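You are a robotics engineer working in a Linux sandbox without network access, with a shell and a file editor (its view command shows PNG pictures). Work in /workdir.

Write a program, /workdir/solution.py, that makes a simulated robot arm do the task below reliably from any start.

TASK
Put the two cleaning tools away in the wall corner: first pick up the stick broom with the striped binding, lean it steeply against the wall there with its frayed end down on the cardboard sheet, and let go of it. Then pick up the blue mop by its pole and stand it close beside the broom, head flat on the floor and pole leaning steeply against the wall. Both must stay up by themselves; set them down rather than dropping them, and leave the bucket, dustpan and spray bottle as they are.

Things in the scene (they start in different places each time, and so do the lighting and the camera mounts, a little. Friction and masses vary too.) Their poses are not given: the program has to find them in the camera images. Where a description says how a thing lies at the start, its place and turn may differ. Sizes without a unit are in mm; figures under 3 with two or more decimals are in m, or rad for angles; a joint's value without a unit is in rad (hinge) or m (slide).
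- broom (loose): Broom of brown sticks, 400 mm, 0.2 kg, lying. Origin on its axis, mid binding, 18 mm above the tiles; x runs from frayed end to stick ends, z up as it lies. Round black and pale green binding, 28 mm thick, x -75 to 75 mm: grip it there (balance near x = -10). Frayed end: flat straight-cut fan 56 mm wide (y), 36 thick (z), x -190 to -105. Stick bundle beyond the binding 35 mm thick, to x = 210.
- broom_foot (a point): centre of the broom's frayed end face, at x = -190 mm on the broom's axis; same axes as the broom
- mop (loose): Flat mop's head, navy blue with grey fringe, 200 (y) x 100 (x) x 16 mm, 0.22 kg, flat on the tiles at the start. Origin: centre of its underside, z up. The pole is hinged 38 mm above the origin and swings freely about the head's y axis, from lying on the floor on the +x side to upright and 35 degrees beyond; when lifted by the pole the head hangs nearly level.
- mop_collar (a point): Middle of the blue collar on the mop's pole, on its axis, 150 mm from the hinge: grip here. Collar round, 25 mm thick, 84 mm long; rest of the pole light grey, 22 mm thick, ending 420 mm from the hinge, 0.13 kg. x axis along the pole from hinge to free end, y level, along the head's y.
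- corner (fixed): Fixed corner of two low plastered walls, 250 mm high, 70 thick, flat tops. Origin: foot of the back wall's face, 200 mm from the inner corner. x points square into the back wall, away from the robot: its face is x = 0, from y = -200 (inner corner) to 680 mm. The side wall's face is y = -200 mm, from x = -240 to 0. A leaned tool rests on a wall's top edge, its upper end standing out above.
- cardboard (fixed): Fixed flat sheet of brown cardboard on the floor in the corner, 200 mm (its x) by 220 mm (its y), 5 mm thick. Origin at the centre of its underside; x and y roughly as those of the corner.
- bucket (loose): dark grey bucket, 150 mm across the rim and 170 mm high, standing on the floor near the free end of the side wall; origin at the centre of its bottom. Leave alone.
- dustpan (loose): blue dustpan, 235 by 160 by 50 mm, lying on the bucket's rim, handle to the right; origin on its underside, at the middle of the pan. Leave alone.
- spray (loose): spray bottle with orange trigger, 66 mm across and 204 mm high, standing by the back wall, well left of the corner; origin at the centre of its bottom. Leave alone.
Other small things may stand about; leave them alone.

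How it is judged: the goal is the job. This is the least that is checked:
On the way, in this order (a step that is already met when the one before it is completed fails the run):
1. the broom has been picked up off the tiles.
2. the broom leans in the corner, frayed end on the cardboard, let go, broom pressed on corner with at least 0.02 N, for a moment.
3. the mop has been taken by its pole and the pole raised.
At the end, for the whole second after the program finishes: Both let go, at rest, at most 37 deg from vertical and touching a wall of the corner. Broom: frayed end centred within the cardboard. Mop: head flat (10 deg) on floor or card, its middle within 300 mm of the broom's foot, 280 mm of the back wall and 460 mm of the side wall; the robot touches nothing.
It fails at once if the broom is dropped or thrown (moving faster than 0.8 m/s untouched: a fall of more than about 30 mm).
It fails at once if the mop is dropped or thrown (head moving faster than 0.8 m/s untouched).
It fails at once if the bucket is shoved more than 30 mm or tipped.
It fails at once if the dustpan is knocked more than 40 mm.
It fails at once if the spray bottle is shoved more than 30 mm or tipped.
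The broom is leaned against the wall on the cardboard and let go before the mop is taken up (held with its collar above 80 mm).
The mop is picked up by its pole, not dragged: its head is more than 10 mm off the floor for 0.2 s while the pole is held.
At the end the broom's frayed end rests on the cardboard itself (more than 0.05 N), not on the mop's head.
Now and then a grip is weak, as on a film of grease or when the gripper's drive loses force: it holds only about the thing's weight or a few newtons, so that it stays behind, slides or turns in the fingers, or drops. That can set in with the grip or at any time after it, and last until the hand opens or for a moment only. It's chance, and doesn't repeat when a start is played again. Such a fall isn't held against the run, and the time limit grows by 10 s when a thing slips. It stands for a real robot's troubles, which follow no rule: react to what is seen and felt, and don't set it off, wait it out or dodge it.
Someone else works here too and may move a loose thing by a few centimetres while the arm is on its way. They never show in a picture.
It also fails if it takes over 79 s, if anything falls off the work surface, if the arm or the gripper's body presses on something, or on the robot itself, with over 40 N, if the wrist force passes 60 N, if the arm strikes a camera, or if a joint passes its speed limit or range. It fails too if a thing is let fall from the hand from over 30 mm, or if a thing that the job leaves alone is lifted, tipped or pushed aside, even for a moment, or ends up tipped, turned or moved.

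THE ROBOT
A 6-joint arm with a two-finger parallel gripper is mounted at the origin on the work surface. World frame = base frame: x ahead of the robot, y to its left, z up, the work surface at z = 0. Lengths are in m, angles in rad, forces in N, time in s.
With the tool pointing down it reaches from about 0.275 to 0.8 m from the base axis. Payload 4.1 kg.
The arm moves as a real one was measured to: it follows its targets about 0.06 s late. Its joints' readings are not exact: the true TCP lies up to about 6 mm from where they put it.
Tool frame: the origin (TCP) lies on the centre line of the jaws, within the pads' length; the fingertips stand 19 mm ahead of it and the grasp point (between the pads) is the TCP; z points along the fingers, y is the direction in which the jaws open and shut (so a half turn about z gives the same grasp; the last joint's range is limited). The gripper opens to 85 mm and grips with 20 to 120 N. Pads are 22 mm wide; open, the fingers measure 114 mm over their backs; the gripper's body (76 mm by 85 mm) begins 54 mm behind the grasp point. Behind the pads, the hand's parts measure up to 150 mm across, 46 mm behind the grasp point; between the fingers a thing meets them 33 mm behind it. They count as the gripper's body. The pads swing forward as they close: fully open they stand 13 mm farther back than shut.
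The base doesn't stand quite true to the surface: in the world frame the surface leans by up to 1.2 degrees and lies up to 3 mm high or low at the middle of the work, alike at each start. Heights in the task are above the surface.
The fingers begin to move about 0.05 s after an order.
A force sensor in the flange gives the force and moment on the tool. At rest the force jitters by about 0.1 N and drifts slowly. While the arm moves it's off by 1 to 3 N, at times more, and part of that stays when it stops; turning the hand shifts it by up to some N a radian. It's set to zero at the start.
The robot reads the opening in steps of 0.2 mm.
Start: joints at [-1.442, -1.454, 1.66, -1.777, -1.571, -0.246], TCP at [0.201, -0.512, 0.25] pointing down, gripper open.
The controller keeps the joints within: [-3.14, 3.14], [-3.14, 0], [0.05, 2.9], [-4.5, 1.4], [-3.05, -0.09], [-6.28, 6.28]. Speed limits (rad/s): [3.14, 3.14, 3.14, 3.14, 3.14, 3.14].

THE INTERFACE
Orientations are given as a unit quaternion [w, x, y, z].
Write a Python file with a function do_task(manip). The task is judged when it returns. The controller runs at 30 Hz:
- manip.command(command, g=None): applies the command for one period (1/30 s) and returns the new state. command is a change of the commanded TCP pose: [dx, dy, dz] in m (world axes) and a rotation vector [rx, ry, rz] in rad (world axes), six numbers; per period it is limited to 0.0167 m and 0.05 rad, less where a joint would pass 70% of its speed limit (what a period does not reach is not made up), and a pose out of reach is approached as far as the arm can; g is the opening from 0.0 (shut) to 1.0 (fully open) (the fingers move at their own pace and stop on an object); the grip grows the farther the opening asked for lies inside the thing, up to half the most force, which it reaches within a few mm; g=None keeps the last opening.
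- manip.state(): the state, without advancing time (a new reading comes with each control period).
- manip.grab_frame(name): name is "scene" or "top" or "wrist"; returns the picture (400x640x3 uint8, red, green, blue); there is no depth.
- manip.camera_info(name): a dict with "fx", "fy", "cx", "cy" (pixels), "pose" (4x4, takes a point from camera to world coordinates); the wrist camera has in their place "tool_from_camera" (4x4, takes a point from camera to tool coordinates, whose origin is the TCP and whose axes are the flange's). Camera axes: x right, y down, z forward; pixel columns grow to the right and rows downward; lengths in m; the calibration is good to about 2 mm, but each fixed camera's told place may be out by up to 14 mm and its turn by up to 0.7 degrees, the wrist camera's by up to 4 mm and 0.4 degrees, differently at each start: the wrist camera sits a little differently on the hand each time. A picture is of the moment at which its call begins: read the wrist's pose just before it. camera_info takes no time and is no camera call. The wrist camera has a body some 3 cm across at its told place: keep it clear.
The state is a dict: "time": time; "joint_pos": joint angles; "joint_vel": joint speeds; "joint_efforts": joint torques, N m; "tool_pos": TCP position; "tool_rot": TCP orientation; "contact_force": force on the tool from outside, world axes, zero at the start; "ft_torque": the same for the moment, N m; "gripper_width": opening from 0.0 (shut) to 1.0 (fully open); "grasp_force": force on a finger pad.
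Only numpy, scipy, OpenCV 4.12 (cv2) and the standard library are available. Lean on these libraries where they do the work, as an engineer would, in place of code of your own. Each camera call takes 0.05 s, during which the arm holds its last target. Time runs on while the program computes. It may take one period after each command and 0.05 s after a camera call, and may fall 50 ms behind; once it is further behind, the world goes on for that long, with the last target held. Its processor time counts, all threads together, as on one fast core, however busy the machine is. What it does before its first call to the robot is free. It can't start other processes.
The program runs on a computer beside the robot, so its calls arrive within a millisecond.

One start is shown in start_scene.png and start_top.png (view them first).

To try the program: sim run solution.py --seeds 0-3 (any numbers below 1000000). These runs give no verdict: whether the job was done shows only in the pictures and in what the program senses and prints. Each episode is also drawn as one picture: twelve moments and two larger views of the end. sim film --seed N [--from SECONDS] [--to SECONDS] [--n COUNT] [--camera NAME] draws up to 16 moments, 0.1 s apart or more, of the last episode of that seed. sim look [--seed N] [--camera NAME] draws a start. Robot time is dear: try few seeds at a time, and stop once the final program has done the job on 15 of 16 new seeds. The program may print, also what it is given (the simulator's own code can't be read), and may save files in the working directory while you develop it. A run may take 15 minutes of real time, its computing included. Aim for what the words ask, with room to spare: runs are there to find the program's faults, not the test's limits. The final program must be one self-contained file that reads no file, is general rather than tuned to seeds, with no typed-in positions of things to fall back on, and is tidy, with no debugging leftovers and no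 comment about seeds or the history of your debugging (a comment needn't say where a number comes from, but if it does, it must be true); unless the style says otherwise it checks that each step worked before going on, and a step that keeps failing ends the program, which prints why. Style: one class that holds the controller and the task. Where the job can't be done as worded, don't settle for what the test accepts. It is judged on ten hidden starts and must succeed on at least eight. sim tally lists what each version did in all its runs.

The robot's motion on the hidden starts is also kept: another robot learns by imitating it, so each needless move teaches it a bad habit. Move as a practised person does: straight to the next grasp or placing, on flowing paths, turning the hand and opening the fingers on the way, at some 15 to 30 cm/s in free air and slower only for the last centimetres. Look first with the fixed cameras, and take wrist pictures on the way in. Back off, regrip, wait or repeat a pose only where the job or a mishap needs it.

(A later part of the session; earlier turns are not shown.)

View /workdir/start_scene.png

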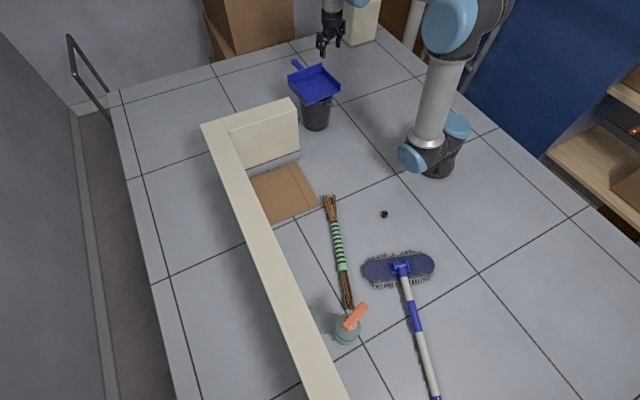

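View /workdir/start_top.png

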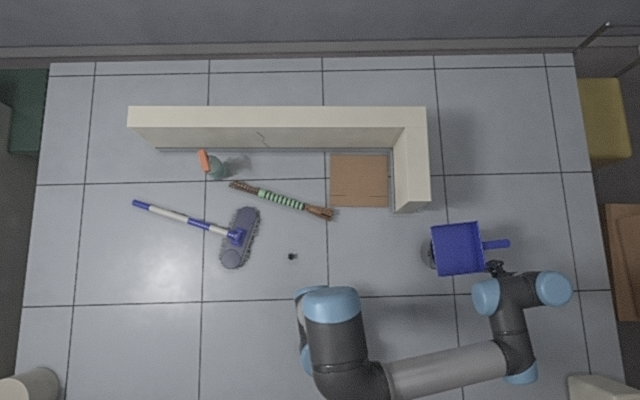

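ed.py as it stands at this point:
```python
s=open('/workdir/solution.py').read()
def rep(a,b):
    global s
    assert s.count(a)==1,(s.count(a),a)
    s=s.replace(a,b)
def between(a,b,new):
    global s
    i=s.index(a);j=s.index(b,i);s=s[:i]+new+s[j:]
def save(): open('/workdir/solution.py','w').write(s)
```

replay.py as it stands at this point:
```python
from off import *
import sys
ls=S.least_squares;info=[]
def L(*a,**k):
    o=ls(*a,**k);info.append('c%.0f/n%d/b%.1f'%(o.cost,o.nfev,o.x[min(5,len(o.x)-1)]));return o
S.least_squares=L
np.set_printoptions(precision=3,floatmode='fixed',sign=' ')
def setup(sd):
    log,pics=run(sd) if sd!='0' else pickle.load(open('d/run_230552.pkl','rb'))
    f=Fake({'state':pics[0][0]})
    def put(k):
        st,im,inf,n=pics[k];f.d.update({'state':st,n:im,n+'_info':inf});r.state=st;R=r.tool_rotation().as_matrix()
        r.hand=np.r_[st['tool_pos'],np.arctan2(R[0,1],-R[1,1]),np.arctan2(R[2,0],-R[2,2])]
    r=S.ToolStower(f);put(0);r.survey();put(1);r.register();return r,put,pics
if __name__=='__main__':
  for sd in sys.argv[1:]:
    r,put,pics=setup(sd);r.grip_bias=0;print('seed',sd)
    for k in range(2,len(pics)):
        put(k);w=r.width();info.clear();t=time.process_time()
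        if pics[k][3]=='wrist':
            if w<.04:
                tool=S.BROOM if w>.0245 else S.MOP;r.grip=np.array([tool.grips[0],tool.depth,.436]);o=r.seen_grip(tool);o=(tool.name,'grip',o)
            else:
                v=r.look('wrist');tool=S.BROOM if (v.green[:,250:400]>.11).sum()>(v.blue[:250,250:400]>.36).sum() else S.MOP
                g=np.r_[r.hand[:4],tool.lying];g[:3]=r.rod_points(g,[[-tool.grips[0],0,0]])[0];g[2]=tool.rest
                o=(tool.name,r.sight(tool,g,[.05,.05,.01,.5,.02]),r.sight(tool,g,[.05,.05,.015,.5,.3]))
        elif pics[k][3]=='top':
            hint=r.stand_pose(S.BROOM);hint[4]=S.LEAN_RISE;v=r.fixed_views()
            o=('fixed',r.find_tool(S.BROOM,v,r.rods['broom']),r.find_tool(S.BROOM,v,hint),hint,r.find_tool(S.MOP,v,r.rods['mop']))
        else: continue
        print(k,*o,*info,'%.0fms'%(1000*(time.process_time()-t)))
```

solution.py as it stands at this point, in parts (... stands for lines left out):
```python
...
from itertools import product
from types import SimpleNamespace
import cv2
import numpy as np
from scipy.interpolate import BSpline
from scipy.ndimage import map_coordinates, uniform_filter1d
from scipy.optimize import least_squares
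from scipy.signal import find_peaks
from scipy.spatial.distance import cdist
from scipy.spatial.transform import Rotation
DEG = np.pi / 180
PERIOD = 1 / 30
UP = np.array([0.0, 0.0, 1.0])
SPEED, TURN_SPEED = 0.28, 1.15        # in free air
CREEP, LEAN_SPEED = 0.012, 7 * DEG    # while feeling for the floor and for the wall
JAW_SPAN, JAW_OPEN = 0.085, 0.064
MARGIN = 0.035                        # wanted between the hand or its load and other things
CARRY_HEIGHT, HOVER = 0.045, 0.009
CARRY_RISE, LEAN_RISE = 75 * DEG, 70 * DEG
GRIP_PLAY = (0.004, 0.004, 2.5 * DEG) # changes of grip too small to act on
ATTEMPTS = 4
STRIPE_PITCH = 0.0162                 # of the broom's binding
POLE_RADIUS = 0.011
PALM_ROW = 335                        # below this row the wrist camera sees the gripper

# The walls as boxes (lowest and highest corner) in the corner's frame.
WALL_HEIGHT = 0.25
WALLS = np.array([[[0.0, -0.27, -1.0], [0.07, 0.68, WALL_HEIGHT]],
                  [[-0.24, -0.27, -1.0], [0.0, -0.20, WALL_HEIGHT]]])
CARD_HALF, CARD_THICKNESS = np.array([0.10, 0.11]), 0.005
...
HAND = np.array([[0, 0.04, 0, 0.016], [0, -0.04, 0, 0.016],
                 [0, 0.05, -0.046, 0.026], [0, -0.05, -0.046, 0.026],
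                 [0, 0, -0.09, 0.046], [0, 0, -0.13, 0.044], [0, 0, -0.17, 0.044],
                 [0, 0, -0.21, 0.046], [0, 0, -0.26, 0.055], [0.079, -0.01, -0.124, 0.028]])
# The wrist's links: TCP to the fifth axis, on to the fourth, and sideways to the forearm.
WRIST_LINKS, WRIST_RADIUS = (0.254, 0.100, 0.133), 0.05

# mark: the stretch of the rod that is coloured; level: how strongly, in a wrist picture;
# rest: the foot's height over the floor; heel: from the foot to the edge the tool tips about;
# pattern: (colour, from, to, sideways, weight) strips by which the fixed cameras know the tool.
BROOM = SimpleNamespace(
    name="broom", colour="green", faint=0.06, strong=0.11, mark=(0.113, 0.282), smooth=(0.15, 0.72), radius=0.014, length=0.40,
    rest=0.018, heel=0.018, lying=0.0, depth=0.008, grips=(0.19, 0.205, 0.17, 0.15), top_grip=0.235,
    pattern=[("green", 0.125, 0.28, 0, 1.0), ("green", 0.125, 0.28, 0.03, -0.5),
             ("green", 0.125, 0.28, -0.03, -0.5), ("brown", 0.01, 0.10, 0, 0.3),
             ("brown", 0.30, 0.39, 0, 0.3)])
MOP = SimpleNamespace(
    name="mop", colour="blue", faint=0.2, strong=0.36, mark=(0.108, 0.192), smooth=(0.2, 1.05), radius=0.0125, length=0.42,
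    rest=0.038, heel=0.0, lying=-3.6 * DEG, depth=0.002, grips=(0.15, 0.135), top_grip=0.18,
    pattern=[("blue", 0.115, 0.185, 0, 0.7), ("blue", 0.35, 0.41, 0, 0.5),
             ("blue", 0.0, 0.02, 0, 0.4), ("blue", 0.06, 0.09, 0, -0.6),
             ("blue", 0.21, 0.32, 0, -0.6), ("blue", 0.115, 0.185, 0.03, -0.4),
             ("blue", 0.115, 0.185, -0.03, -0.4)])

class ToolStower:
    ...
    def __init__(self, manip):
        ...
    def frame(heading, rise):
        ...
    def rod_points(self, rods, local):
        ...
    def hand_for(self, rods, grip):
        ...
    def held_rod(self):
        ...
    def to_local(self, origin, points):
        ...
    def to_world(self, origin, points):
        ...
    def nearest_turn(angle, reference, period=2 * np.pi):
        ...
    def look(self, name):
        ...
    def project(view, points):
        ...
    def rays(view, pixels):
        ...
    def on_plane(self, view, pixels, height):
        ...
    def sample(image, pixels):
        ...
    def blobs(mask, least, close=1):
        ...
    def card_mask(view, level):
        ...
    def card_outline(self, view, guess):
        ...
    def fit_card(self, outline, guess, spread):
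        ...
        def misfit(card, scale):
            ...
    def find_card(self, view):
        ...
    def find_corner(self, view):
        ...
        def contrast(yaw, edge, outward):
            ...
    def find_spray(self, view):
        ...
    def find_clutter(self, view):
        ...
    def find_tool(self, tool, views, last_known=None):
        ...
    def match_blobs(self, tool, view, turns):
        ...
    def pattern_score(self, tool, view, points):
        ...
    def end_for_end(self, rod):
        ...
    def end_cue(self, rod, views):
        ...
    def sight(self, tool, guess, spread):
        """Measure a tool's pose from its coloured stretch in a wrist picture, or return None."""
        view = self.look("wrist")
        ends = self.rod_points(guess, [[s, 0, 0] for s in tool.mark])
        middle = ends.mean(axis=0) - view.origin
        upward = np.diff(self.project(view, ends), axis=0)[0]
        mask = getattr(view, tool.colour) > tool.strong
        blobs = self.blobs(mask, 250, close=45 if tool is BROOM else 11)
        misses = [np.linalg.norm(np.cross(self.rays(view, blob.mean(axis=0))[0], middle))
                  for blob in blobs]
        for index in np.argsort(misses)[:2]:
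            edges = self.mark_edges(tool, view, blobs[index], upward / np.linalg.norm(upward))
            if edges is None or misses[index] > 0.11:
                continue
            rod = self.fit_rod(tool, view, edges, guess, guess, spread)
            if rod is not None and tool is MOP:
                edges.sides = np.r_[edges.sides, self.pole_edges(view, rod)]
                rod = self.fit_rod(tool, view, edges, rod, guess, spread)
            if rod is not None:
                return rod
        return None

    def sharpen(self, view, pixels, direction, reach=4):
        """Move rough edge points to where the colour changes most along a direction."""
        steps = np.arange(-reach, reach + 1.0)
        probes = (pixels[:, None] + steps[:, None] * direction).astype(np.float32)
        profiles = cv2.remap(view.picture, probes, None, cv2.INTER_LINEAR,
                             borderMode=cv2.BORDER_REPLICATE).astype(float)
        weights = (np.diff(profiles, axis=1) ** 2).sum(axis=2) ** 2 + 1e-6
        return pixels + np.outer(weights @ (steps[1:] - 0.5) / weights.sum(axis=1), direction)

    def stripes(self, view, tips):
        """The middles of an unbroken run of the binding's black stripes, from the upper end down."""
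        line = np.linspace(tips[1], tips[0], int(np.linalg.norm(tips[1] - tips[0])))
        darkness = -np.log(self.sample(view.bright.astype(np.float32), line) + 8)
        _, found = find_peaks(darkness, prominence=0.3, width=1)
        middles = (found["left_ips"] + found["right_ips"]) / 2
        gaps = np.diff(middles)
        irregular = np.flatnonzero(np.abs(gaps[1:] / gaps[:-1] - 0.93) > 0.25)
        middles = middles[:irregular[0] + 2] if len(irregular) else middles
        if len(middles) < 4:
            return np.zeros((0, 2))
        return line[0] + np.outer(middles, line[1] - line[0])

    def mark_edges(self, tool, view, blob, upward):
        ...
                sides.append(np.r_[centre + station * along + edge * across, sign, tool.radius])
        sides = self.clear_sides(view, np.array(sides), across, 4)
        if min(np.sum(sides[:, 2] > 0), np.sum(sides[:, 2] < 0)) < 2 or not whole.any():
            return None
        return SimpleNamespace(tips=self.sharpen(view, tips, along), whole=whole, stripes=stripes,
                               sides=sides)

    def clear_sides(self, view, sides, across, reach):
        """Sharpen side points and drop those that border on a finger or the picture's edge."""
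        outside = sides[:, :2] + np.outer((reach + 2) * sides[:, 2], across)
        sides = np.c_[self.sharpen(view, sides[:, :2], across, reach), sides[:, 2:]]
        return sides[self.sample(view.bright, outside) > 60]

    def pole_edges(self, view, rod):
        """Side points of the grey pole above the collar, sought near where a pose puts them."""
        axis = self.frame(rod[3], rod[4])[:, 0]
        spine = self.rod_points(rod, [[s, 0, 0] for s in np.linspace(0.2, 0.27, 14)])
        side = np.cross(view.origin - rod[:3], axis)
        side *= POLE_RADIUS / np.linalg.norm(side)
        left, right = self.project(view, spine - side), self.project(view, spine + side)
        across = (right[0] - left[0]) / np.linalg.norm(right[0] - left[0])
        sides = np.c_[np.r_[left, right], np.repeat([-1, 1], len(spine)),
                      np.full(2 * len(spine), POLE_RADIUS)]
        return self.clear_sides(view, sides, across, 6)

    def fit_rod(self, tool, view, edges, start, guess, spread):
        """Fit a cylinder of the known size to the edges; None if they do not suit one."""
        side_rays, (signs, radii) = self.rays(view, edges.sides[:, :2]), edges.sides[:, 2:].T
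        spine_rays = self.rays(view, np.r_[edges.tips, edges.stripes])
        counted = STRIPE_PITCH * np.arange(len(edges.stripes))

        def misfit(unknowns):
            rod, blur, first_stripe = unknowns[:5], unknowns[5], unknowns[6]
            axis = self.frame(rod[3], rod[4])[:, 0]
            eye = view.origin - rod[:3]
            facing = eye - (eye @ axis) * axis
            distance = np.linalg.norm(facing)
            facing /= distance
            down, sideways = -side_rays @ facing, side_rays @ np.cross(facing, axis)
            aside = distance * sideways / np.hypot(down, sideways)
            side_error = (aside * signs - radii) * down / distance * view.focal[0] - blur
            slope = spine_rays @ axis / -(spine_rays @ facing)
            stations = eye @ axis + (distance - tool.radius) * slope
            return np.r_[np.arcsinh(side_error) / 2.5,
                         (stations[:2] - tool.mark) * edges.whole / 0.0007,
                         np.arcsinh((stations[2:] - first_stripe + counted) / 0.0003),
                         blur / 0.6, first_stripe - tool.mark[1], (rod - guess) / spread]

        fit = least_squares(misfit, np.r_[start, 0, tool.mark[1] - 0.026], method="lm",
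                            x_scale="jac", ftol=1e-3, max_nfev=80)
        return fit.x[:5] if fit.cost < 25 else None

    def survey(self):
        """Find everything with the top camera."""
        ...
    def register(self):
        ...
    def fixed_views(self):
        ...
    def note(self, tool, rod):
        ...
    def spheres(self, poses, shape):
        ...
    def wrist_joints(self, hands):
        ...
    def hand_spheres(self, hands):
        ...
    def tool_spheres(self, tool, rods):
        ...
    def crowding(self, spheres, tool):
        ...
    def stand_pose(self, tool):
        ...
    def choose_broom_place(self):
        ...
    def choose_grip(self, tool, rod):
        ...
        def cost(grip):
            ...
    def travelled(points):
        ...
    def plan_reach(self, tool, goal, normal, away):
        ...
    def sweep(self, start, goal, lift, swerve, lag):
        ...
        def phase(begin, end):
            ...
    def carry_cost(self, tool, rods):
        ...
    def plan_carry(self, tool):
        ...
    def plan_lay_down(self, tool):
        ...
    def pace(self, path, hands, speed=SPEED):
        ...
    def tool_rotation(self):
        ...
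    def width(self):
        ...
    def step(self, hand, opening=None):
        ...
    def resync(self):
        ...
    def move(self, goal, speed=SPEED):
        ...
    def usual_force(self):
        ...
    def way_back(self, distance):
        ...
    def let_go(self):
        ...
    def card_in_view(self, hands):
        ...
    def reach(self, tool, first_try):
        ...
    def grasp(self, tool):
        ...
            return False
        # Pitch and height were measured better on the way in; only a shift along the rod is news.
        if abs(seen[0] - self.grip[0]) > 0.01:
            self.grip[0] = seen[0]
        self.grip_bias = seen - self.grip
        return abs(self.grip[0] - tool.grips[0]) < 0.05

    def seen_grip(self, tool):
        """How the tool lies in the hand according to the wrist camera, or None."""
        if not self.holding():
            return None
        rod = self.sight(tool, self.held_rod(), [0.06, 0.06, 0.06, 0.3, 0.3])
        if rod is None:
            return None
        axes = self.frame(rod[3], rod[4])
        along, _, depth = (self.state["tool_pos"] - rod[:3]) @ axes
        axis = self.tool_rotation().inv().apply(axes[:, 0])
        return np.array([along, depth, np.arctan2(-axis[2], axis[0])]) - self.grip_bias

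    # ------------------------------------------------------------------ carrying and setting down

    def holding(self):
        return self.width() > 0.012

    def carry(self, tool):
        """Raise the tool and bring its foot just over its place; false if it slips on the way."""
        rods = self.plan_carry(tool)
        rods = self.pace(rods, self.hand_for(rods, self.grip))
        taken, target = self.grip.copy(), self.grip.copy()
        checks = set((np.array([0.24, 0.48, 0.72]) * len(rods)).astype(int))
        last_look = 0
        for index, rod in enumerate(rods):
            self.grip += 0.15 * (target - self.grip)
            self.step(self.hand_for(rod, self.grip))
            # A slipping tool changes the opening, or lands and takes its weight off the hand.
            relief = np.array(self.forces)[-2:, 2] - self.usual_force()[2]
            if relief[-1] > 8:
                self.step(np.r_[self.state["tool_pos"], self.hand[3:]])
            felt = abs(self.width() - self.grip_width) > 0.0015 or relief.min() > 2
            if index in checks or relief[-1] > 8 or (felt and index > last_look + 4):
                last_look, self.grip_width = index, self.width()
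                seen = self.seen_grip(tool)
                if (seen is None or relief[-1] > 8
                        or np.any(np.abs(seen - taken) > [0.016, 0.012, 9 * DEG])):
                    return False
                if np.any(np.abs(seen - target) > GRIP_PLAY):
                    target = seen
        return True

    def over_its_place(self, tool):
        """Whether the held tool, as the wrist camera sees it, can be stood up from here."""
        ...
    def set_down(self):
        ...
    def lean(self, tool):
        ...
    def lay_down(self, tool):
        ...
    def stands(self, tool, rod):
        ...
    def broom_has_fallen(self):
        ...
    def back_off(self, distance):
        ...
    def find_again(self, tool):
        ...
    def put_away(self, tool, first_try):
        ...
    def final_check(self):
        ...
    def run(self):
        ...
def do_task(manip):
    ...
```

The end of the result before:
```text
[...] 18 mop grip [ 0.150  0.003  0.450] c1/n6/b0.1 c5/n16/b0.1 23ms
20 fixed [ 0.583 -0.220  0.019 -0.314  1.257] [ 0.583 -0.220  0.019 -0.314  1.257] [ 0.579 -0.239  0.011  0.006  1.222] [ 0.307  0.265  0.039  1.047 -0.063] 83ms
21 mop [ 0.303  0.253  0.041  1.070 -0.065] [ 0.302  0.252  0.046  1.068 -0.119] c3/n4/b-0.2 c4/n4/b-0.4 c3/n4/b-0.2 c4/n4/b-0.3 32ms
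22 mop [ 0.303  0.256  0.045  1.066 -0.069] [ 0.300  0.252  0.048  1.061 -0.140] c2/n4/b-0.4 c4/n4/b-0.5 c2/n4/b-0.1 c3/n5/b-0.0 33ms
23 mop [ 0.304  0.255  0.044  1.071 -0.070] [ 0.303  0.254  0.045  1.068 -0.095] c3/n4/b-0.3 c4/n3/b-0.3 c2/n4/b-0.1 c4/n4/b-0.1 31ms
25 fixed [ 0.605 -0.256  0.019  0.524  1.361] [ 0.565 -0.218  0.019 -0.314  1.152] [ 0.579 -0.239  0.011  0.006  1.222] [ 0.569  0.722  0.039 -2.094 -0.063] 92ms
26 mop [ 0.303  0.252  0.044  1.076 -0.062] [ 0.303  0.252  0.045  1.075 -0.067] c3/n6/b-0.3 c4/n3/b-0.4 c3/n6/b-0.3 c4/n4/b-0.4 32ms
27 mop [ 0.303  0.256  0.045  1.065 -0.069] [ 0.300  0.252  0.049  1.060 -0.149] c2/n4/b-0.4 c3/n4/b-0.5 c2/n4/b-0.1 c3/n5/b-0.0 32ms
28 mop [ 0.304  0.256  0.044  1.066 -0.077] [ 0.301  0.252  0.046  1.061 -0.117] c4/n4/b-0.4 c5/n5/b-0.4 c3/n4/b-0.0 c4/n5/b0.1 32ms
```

```bash
cd /workdir; cat > ov.py <<'E'
from replay import *
E_=[];fr=S.ToolStower.fit_rod
def F(self,tool,view,edges,*a):
    o=fr(self,tool,view,edges,*a);E_.append((view,edges,o));return o
S.ToolStower.fit_rod=F
im=[]
for a in sys.argv[1:]:
  sd,ks=a.split(':');r,put,pics=setup(sd);r.grip_bias=0
  for k in map(int,ks.split(',')):
    put(k);tool=S.BROOM if r.width()>.0245 else S.MOP;r.grip=np.array([tool.grips[0],tool.depth,.436]);E_.clear();g=r.seen_grip(tool)
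    i=cv2.resize(pics[k][1],None,fx=2.2,fy=2.2,interpolation=cv2.INTER_CUBIC);P=lambda p:tuple(((p[:2]+.5)*2.2).astype(int))
    if E_:
      v,e,o=E_[-1]
      for p in e.sides: cv2.circle(i,P(p),2,(255,0,0),-1)
      for p,w in zip(e.tips,e.whole): cv2.circle(i,P(p),4,(255,255,0) if w else (255,0,255),-1)
      for p in e.stripes: cv2.circle(i,P(p),3,(0,255,255),-1)
    i=i[:800,550:925].copy();cv2.putText(i,f"{sd}:{k} {g}",(5,20),0,.55,(255,0,0),2);im.append(i)
while len(im)%5: im.append(im[0]*0)
cv2.imwrite('m2.png',np.vstack([np.hstack(im[i:i+5]) for i in range(0,len(im),5)])[...,::-1])
E
python3 ov.py 0:14 18:27,41,54,68,8 20:13,5,7,8
```

View /workdir/m2.png

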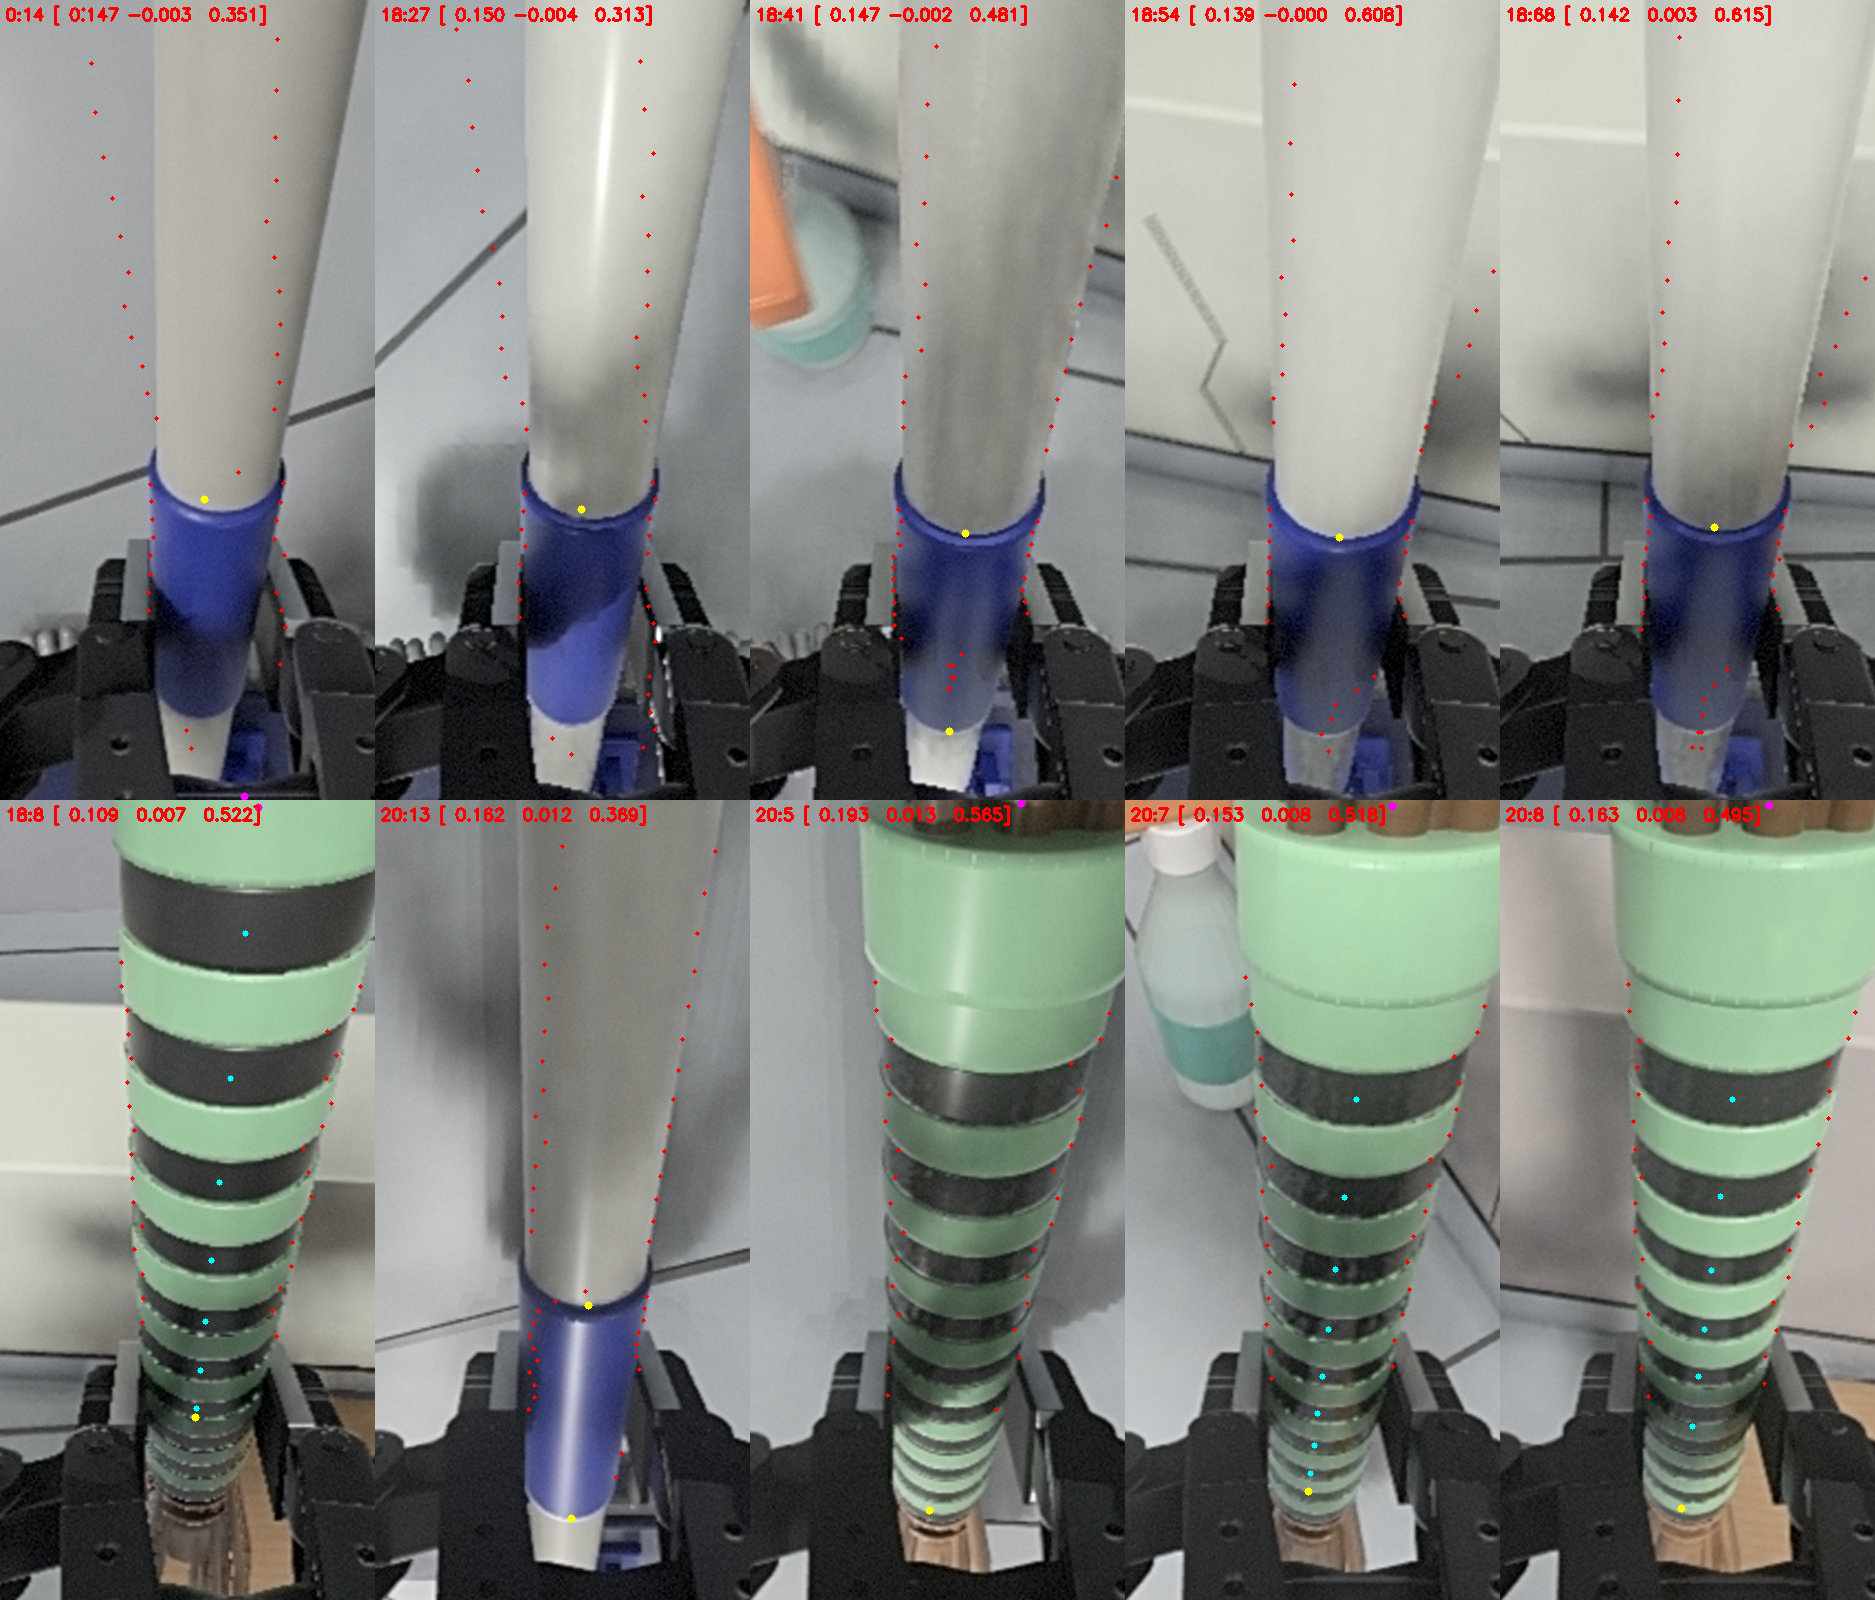

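```bash
cd /workdir; python3 - <<'E'
from ed import *
between("    def seen_grip(","    # ------------------------------------------------------------------ carrying",'''    def seen_grip(self, tool):
        """How the tool lies in the hand, from the colours along it in a wrist picture, or None."""
        if not self.holding():
            return None
        view = self.look("wrist")
        tool_axes, tcp = self.tool_rotation().as_matrix(), self.state["tool_pos"]

        def pixels(grips, stations):
            along, depth, tilt = (grips[:, [column]] for column in range(3))
            ahead, deep = stations - along, depth - tool.radius
            x, z = ahead * np.cos(tilt) + deep * np.sin(tilt), deep * np.cos(tilt) - ahead * np.sin(tilt)
            return self.project(view, tcp + x[..., None] * tool_axes[:, 0] + z[..., None] * tool_axes[:, 2])

        # The jaws keep the rod on one line of the picture, however it slides or turns.
        rows = np.arange(PALM_ROW)
        line = pixels(self.grip[None], self.grip[0] + np.array([-0.04, 0.06]))[0]
        columns = np.polyval(np.polyfit(line[:, 1], line[:, 0], 1), rows)
        band = columns[:, None] + np.outer(np.interp(rows, [0, PALM_ROW], [22, 6]), np.linspace(-1, 1, 7))
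        colour = getattr(view, tool.colour)[rows[:, None], band.round().astype(int)].mean(axis=1)
        coloured = np.clip(colour / tool.trace - 1, -1, 1)
        summed = np.r_[0, np.cumsum(coloured)]
        signs = np.resize([1, -1], len(tool.bands))

        def best_of(centre, steps, counts):
            ranges = (np.arange(-count, count + 1) * step for step, count in zip(steps, counts))
            grips = centre + np.stack(np.meshgrid(*ranges), -1).reshape(-1, 3)
            edges = pixels(grips, np.array(tool.bands))[..., 1] + 0.5
            match = np.interp(edges, np.arange(len(summed)), summed) @ signs
            change = (((grips - self.grip) / [0.03, 0.004, 0.15]) ** 2).sum(axis=1)
            best = np.argmax(match - np.sqrt(change))
            return grips[best], match[best]

        grip, _ = best_of(self.grip + [0.03, 0, 0.1], [0.0025, 0.004, 0.05], [30, 3, 8])
        grip, match = best_of(grip, [0.0007, 0.001, 0.012], [5, 4, 5])
        if match < 0.5 * np.maximum(coloured, 0).sum() or match < 10:
            return None
        return grip - self.grip_bias

''')
between("    def pole_edges(","    def fit_rod(","")
between("    def clear_sides(","    def fit_rod(","")
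rep('''            rod = self.fit_rod(tool, view, edges, guess, guess, spread)
            if rod is not None and tool is MOP:
                edges.sides = np.r_[edges.sides, self.pole_edges(view, rod)]
                rod = self.fit_rod(tool, view, edges, rod, guess, spread)
''','''            rod = self.fit_rod(tool, view, edges, guess, spread)
''')
rep("edges, start, guess, spread","edges, guess, spread");rep("np.r_[start, 0, tool.mark","np.r_[guess, 0, tool.mark")
rep("POLE_RADIUS = 0.011\n","")
between("    def stripes(","    def fit_rod(",'''    def stripes(self, view, tips, sideways):
        """The middles of an unbroken run of the binding's black stripes, from the upper end down."""
        line = np.linspace(tips[1], tips[0], int(np.linalg.norm(tips[1] - tips[0])))
        flanks = self.sample(view.bright, np.array([line - sideways, line + sideways]))
        _, found = find_peaks(-np.log(flanks + 8.0).mean(axis=0), prominence=0.3, width=1)
        middles = (found["left_ips"] + found["right_ips"]) / 2
        gaps = np.diff(middles)
        irregular = np.flatnonzero(np.abs(gaps[1:] / gaps[:-1] - 0.93) > 0.25)
        middles = middles[:irregular[0] + 2] if len(irregular) else middles
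        return line[0] + np.outer(middles if len(middles) >= 4 else [], line[1] - line[0])

    def mark_edges(self, tool, view, blob, upward):
        """The ends, stripes and sides of a tool's coloured stretch, in pixels, or None."""
        if tool is MOP:
            hull = cv2.convexHull(blob.astype(np.int32))
            blob = cv2.findNonZero(cv2.fillConvexPoly(np.zeros_like(view.bright), hull, 1))[:, 0]
        centre = blob.mean(axis=0)
        along = np.linalg.eigh(np.cov(blob.T))[1][:, 1]
        along *= 1 if along @ upward > 0 else -1
        across = np.array([along[1], -along[0]])
        length, width = (blob - centre) @ along, (blob - centre) @ across
        spine = np.r_[0, length[np.abs(width) < 3]]
        if np.ptp(spine) < 20:
            return None
        tips = centre + np.outer([spine.min(), spine.max()], along)
        whole = self.sample(view.bright, tips + np.outer([-5, 5], along)) > 0
        whole &= tips[:, 1] < PALM_ROW
        stripes = np.zeros((0, 2))
        if tool is BROOM:
            stripes = self.stripes(view, tips, 0.12 * np.ptp(width) * across)
        if len(stripes) and whole.all():
            whole[0] = False              # the binding's lower end is often in the hand's shadow
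        sides, signs = [], []
        for station in spine.min() + np.ptp(spine) * np.linspace(0.15, 0.75, 16):
            row = np.r_[0, width[np.abs(length - station) < 1]]
            for edge, sign in ((row.min() - 0.5, -1), (row.max() + 0.5, 1)):
                pixel = centre + station * along + edge * across
                if self.sample(view.bright, (pixel + 5 * sign * across)[None])[0] > 50:
                    sides.append(pixel)
                    signs.append(sign)
        if min(signs.count(-1), signs.count(1)) < 3 or not whole.any():
            return None
        return SimpleNamespace(tips=self.sharpen(view, tips, along), whole=whole, stripes=stripes,
                               sides=self.sharpen(view, np.array(sides), across), signs=signs)

''')
rep("side_rays, (signs, radii) = self.rays(view, edges.sides[:, :2]), edges.sides[:, 2:].T","side_rays = self.rays(view, edges.sides)")
rep("(aside * signs - radii)","(aside * edges.signs - tool.radius)")
rep("upward / np.linalg.norm(upward))","upward)")
rep("def sharpen(self, view, pixels, direction, reach=4):","def sharpen(self, view, pixels, direction):")
rep("steps = np.arange(-reach, reach + 1.0)","steps = np.arange(-4.0, 5.0)")
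rep("close=45 if","close=31 if")
rep("smooth=(0.15, 0.72),","trace=0.09,\n    bands=[0.113, *(0.122 + np.arange(18) * STRIPE_PITCH / 2), 0.282],")
rep("smooth=(0.2, 1.05),","trace=0.09,\n    bands=[0.108, 0.192],")
import ed
ed.s=ed.s.replace("np.arange(18) * STRIPE","np.arange(18) * STRIPE")
rep("*(0.122 + np.arange(18) * STRIPE_PITCH / 2)","*(0.2597 - np.arange(17, -1, -1) * STRIPE_PITCH / 2)")
save()
E
sed -i 's/\[.05,.05,.015,.5,.3\]/[.05,.05,.015,.5,.15]/; s/elif pics\[k\]\[3\]==.top.:/elif pics[k][3]=="top" and 0:/' replay.py; OMP_NUM_THREADS=1 python3 replay.py 0 18 20
```

```text
seed 0
2 broom [ 0.453 -0.170  0.015  1.474 -0.002] [ 0.453 -0.172  0.015  1.477 -0.032] c3/n11/b-0.2 c3/n13/b-0.0 50ms
3 broom [ 0.457 -0.170  0.019  1.484 -0.001] [ 0.457 -0.170  0.019  1.484 -0.001] c2/n15/b-0.3 c2/n15/b-0.3 52ms
4 broom [ 0.457 -0.172  0.018  1.476  0.006] [ 0.457 -0.172  0.018  1.476  0.008] c3/n12/b-0.1 c3/n11/b-0.1 50ms
5 broom grip [ 0.178  0.003  0.448] 32ms
6 broom grip [ 0.178  0.003  0.448] 30ms
7 broom grip [ 0.178  0.003  0.448] 30ms
8 broom grip [ 0.178  0.003  0.448] 30ms
9 broom grip [ 0.178  0.003  0.448] 30ms
10 mop [ 0.327  0.312  0.045  1.341 -0.062] [ 0.327  0.312  0.046  1.342 -0.074] c1/n12/b-0.4 c1/n15/b-0.4 48ms
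11 mop [ 0.329  0.313  0.045  1.345 -0.066] [ 0.328  0.310  0.048  1.344 -0.122] c1/n8/b-0.5 c1/n8/b-0.2 40ms
12 mop [ 0.329  0.316  0.047  1.340 -0.074] [ 0.328  0.310  0.050  1.336 -0.143] c2/n5/b-0.7 c1/n5/b-0.2 35ms
13 mop grip [ 0.148  0.002  0.424] 9ms
14 mop grip [ 0.147  0.002  0.448] 8ms
15 mop grip [ 0.147  0.002  0.436] 9ms
16 mop grip [ 0.148  0.002  0.424] 9ms
17 mop grip [ 0.148  0.002  0.424] 8ms
seed 18
2 broom [ 0.455 -0.099  0.016  1.288 -0.001] [ 0.454 -0.100  0.016  1.286 -0.030] c5/n10/b-0.0 c5/n11/b0.0 41ms
3 broom [ 0.460 -0.102  0.019  1.331  0.002] [ 0.460 -0.102  0.019  1.330  0.008] c4/n11/b-0.3 c4/n12/b-0.4 39ms
4 broom [ 0.463 -0.103  0.020  1.343  0.013] [ 0.463 -0.103  0.019  1.342  0.017] c4/n15/b-0.1 c3/n15/b-0.2 46ms
5 broom grip [ 0.151  0.008  0.512] 29ms
6 broom grip [ 0.151  0.008  0.510] 28ms
7 broom grip [ 0.151  0.008  0.512] 27ms
8 broom grip [ 0.151  0.008  0.512] 28ms
9 broom grip [ 0.150  0.007  0.524] 28ms
10 broom grip [ 0.150  0.007  0.524] 28ms
13 broom [ 0.459 -0.287  0.025  1.452 -0.001] [ 0.459 -0.287  0.025  1.452 -0.003] c3/n10/b-0.4 c3/n13/b-0.4 46ms
14 broom [ 0.461 -0.289  0.023  1.458 -0.003] [ 0.461 -0.289  0.023  1.459 -0.004] c4/n15/b-0.5 c4/n16/b-0.5 50ms
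15 broom [ 0.461 -0.287  0.024  1.455 -0.001] [ 0.461 -0.287  0.024  1.455 -0.002] c5/n10/b-0.4 c5/n12/b-0.4 45ms
16 broom grip [ 0.186  0.006  0.548] 29ms
17 broom grip [ 0.184  0.005  0.560] 29ms
18 broom grip [ 0.186  0.005  0.548] 28ms
19 broom grip [ 0.185  0.005  0.548] 29ms
20 broom grip [ 0.185  0.005  0.548] 30ms
21 mop [ 0.343  0.280  0.045  1.048 -0.062] [ 0.343  0.280  0.046  1.049 -0.072] c2/n13/b-0.4 c1/n13/b-0.4 40ms
22 mop [ 0.342  0.280  0.044  1.034 -0.065] [ 0.341  0.278  0.046  1.033 -0.105] c1/n9/b-0.4 c1/n9/b-0.3 30ms
23 mop [ 0.344  0.283  0.046  1.032 -0.072] [ 0.342  0.278  0.049  1.029 -0.127] c1/n5/b-0.6 c0/n5/b-0.2 26ms
24 mop grip [ 0.148  0.001  0.424] 7ms
27 mop grip [ 0.151  0.002  0.424] 7ms
28 mop grip [ 0.150  0.002  0.424] 7ms
29 mop grip [ 0.150  0.002  0.436] 7ms
30 mop grip [ 0.150  0.002  0.436] 7ms
33 mop [ 0.330  0.226  0.047  0.825 -0.067] [ 0.327  0.222  0.048  0.823 -0.117] c1/n4/b-0.4 c1/n5/b-0.2 28ms
34 mop [ 0.330  0.226  0.046  0.825 -0.066] [ 0.327  0.223  0.047  0.823 -0.111] c1/n4/b-0.4 c1/n5/b-0.2 27ms
35 mop [ 0.330  0.225  0.044  0.827 -0.067] [ 0.327  0.222  0.046  0.825 -0.111] c1/n4/b-0.4 c0/n4/b-0.1 26ms
36 mop [ 0.332  0.227  0.047  0.827 -0.075] [ 0.329  0.223  0.050  0.824 -0.128] c2/n5/b-0.6 c0/n4/b-0.1 26ms
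37 mop grip [ 0.159  0.005  0.396] 7ms
40 mop grip [ 0.155  0.002  0.424] 7ms
41 mop grip [ 0.154  0.002  0.436] 7ms
42 mop grip [ 0.154  0.002  0.436] 7ms
43 mop grip [ 0.154  0.002  0.436] 7ms
46 mop [ 0.461  0.040  0.044  2.049 -0.066] [ 0.463  0.037  0.047  2.050 -0.126] c1/n12/b-0.5 c1/n10/b-0.3 35ms
47 mop [ 0.460  0.040  0.043  2.042 -0.069] [ 0.462  0.036  0.046  2.041 -0.135] c1/n8/b-0.6 c0/n8/b-0.2 31ms
48 mop [ 0.456  0.046  0.049  2.028 -0.083] [ 0.460  0.038  0.054  2.025 -0.175] c4/n5/b-1.0 c1/n5/b-0.2 27ms
49 mop grip [ 0.155  0.001  0.422] 7ms
52 mop grip [ 0.161  0.003  0.348] 7ms
53 mop grip [ 0.159  0.001  0.346] 7ms
54 mop grip [ 0.156  0.002  0.410] 7ms
55 mop grip [ 0.155  0.001  0.422] 7ms
56 mop grip [ 0.155  0.001  0.422] 7ms
59 mop [ 0.516 -0.055  0.046  2.179 -0.066] [ 0.518 -0.058  0.048  2.178 -0.123] c1/n8/b-0.5 c1/n9/b-0.3 33ms
60 mop [ 0.516 -0.055  0.044  2.182 -0.069] [ 0.519 -0.059  0.047  2.179 -0.136] c1/n4/b-0.6 c0/n5/b-0.2 27ms
61 mop [ 0.512 -0.049  0.048  2.176 -0.081] [ 0.516 -0.055  0.052  2.173 -0.152] c3/n5/b-0.9 c1/n4/b-0.2 27ms
62 mop grip [ 0.157  0.004  0.410] 7ms
65 mop grip [ 0.154  0.002  0.424] 7ms
66 mop grip [ 0.157  0.004  0.410] 7ms
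67 mop grip [ 0.154  0.002  0.410] 7ms
68 mop grip [ 0.152  0.001  0.422] 7ms
69 mop grip [ 0.152  0.001  0.422] 7ms
seed 20
2 broom [ 0.490 -0.039  0.013  1.690 -0.003] [ 0.491 -0.043  0.013  1.695 -0.059] c4/n13/b-0.2 c4/n14/b-0.1 52ms
3 broom [ 0.494 -0.037  0.019  1.707  0.006] [ 0.494 -0.037  0.019  1.706  0.013] c3/n18/b-0.3 c3/n14/b-0.3 57ms
4 broom [ 0.497 -0.039  0.019  1.713  0.001] [ 0.497 -0.039  0.019  1.713  0.001] c5/n15/b-0.2 c5/n15/b-0.2 56ms
5 broom grip [ 0.169  0.008  0.536] 25ms
6 broom grip [ 0.169  0.008  0.524] 24ms
7 broom grip [ 0.169  0.008  0.524] 25ms
8 broom grip [ 0.168  0.007  0.548] 25ms
9 broom grip [ 0.171  0.007  0.536] 25ms
10 mop [ 0.308  0.285  0.045  1.193 -0.062] [ 0.308  0.285  0.046  1.194 -0.074] c1/n13/b-0.4 c1/n13/b-0.4 50ms
11 mop [ 0.309  0.286  0.045  1.195 -0.065] [ 0.308  0.284  0.047  1.195 -0.106] c1/n11/b-0.4 c0/n11/b-0.2 47ms
12 mop [ 0.311  0.287  0.044  1.200 -0.068] [ 0.309  0.284  0.046  1.198 -0.103] c1/n4/b-0.4 c0/n4/b-0.1 35ms
13 mop grip [ 0.147  0.002  0.448] 9ms
16 mop grip [ 0.147  0.002  0.448] 9ms
17 mop grip [ 0.147  0.002  0.448] 9ms
18 mop grip [ 0.147  0.002  0.448] 9ms
21 mop [ 0.303  0.252  0.041  1.076 -0.062] [ 0.303  0.252  0.041  1.076 -0.066] c0/n4/b-0.2 c0/n4/b-0.2 34ms
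22 mop [ 0.304  0.256  0.045  1.072 -0.066] [ 0.303  0.254  0.047  1.070 -0.104] c1/n4/b-0.4 c0/n4/b-0.2 35ms
23 mop [ 0.305  0.256  0.044  1.075 -0.068] [ 0.304  0.253  0.046  1.073 -0.097] c1/n4/b-0.3 c0/n4/b-0.1 34ms
26 mop [ 0.303  0.252  0.044  1.077 -0.061] [ 0.304  0.252  0.042  1.078 -0.042] c0/n8/b-0.3 c0/n8/b-0.3 43ms
27 mop [ 0.304  0.256  0.045  1.073 -0.065] [ 0.303  0.254  0.047  1.071 -0.103] c1/n4/b-0.4 c0/n4/b-0.2 34ms
28 mop [ 0.305  0.256  0.044  1.073 -0.069] [ 0.303  0.254  0.046  1.071 -0.097] c1/n4/b-0.4 c0/n5/b-0.1 36ms
/workdir/solution.py:374: RuntimeWarning: divide by zero encountered in divide
  irregular = np.flatnonzero(np.abs(gaps[1:] / gaps[:-1] - 0.93) > 0.25)
```

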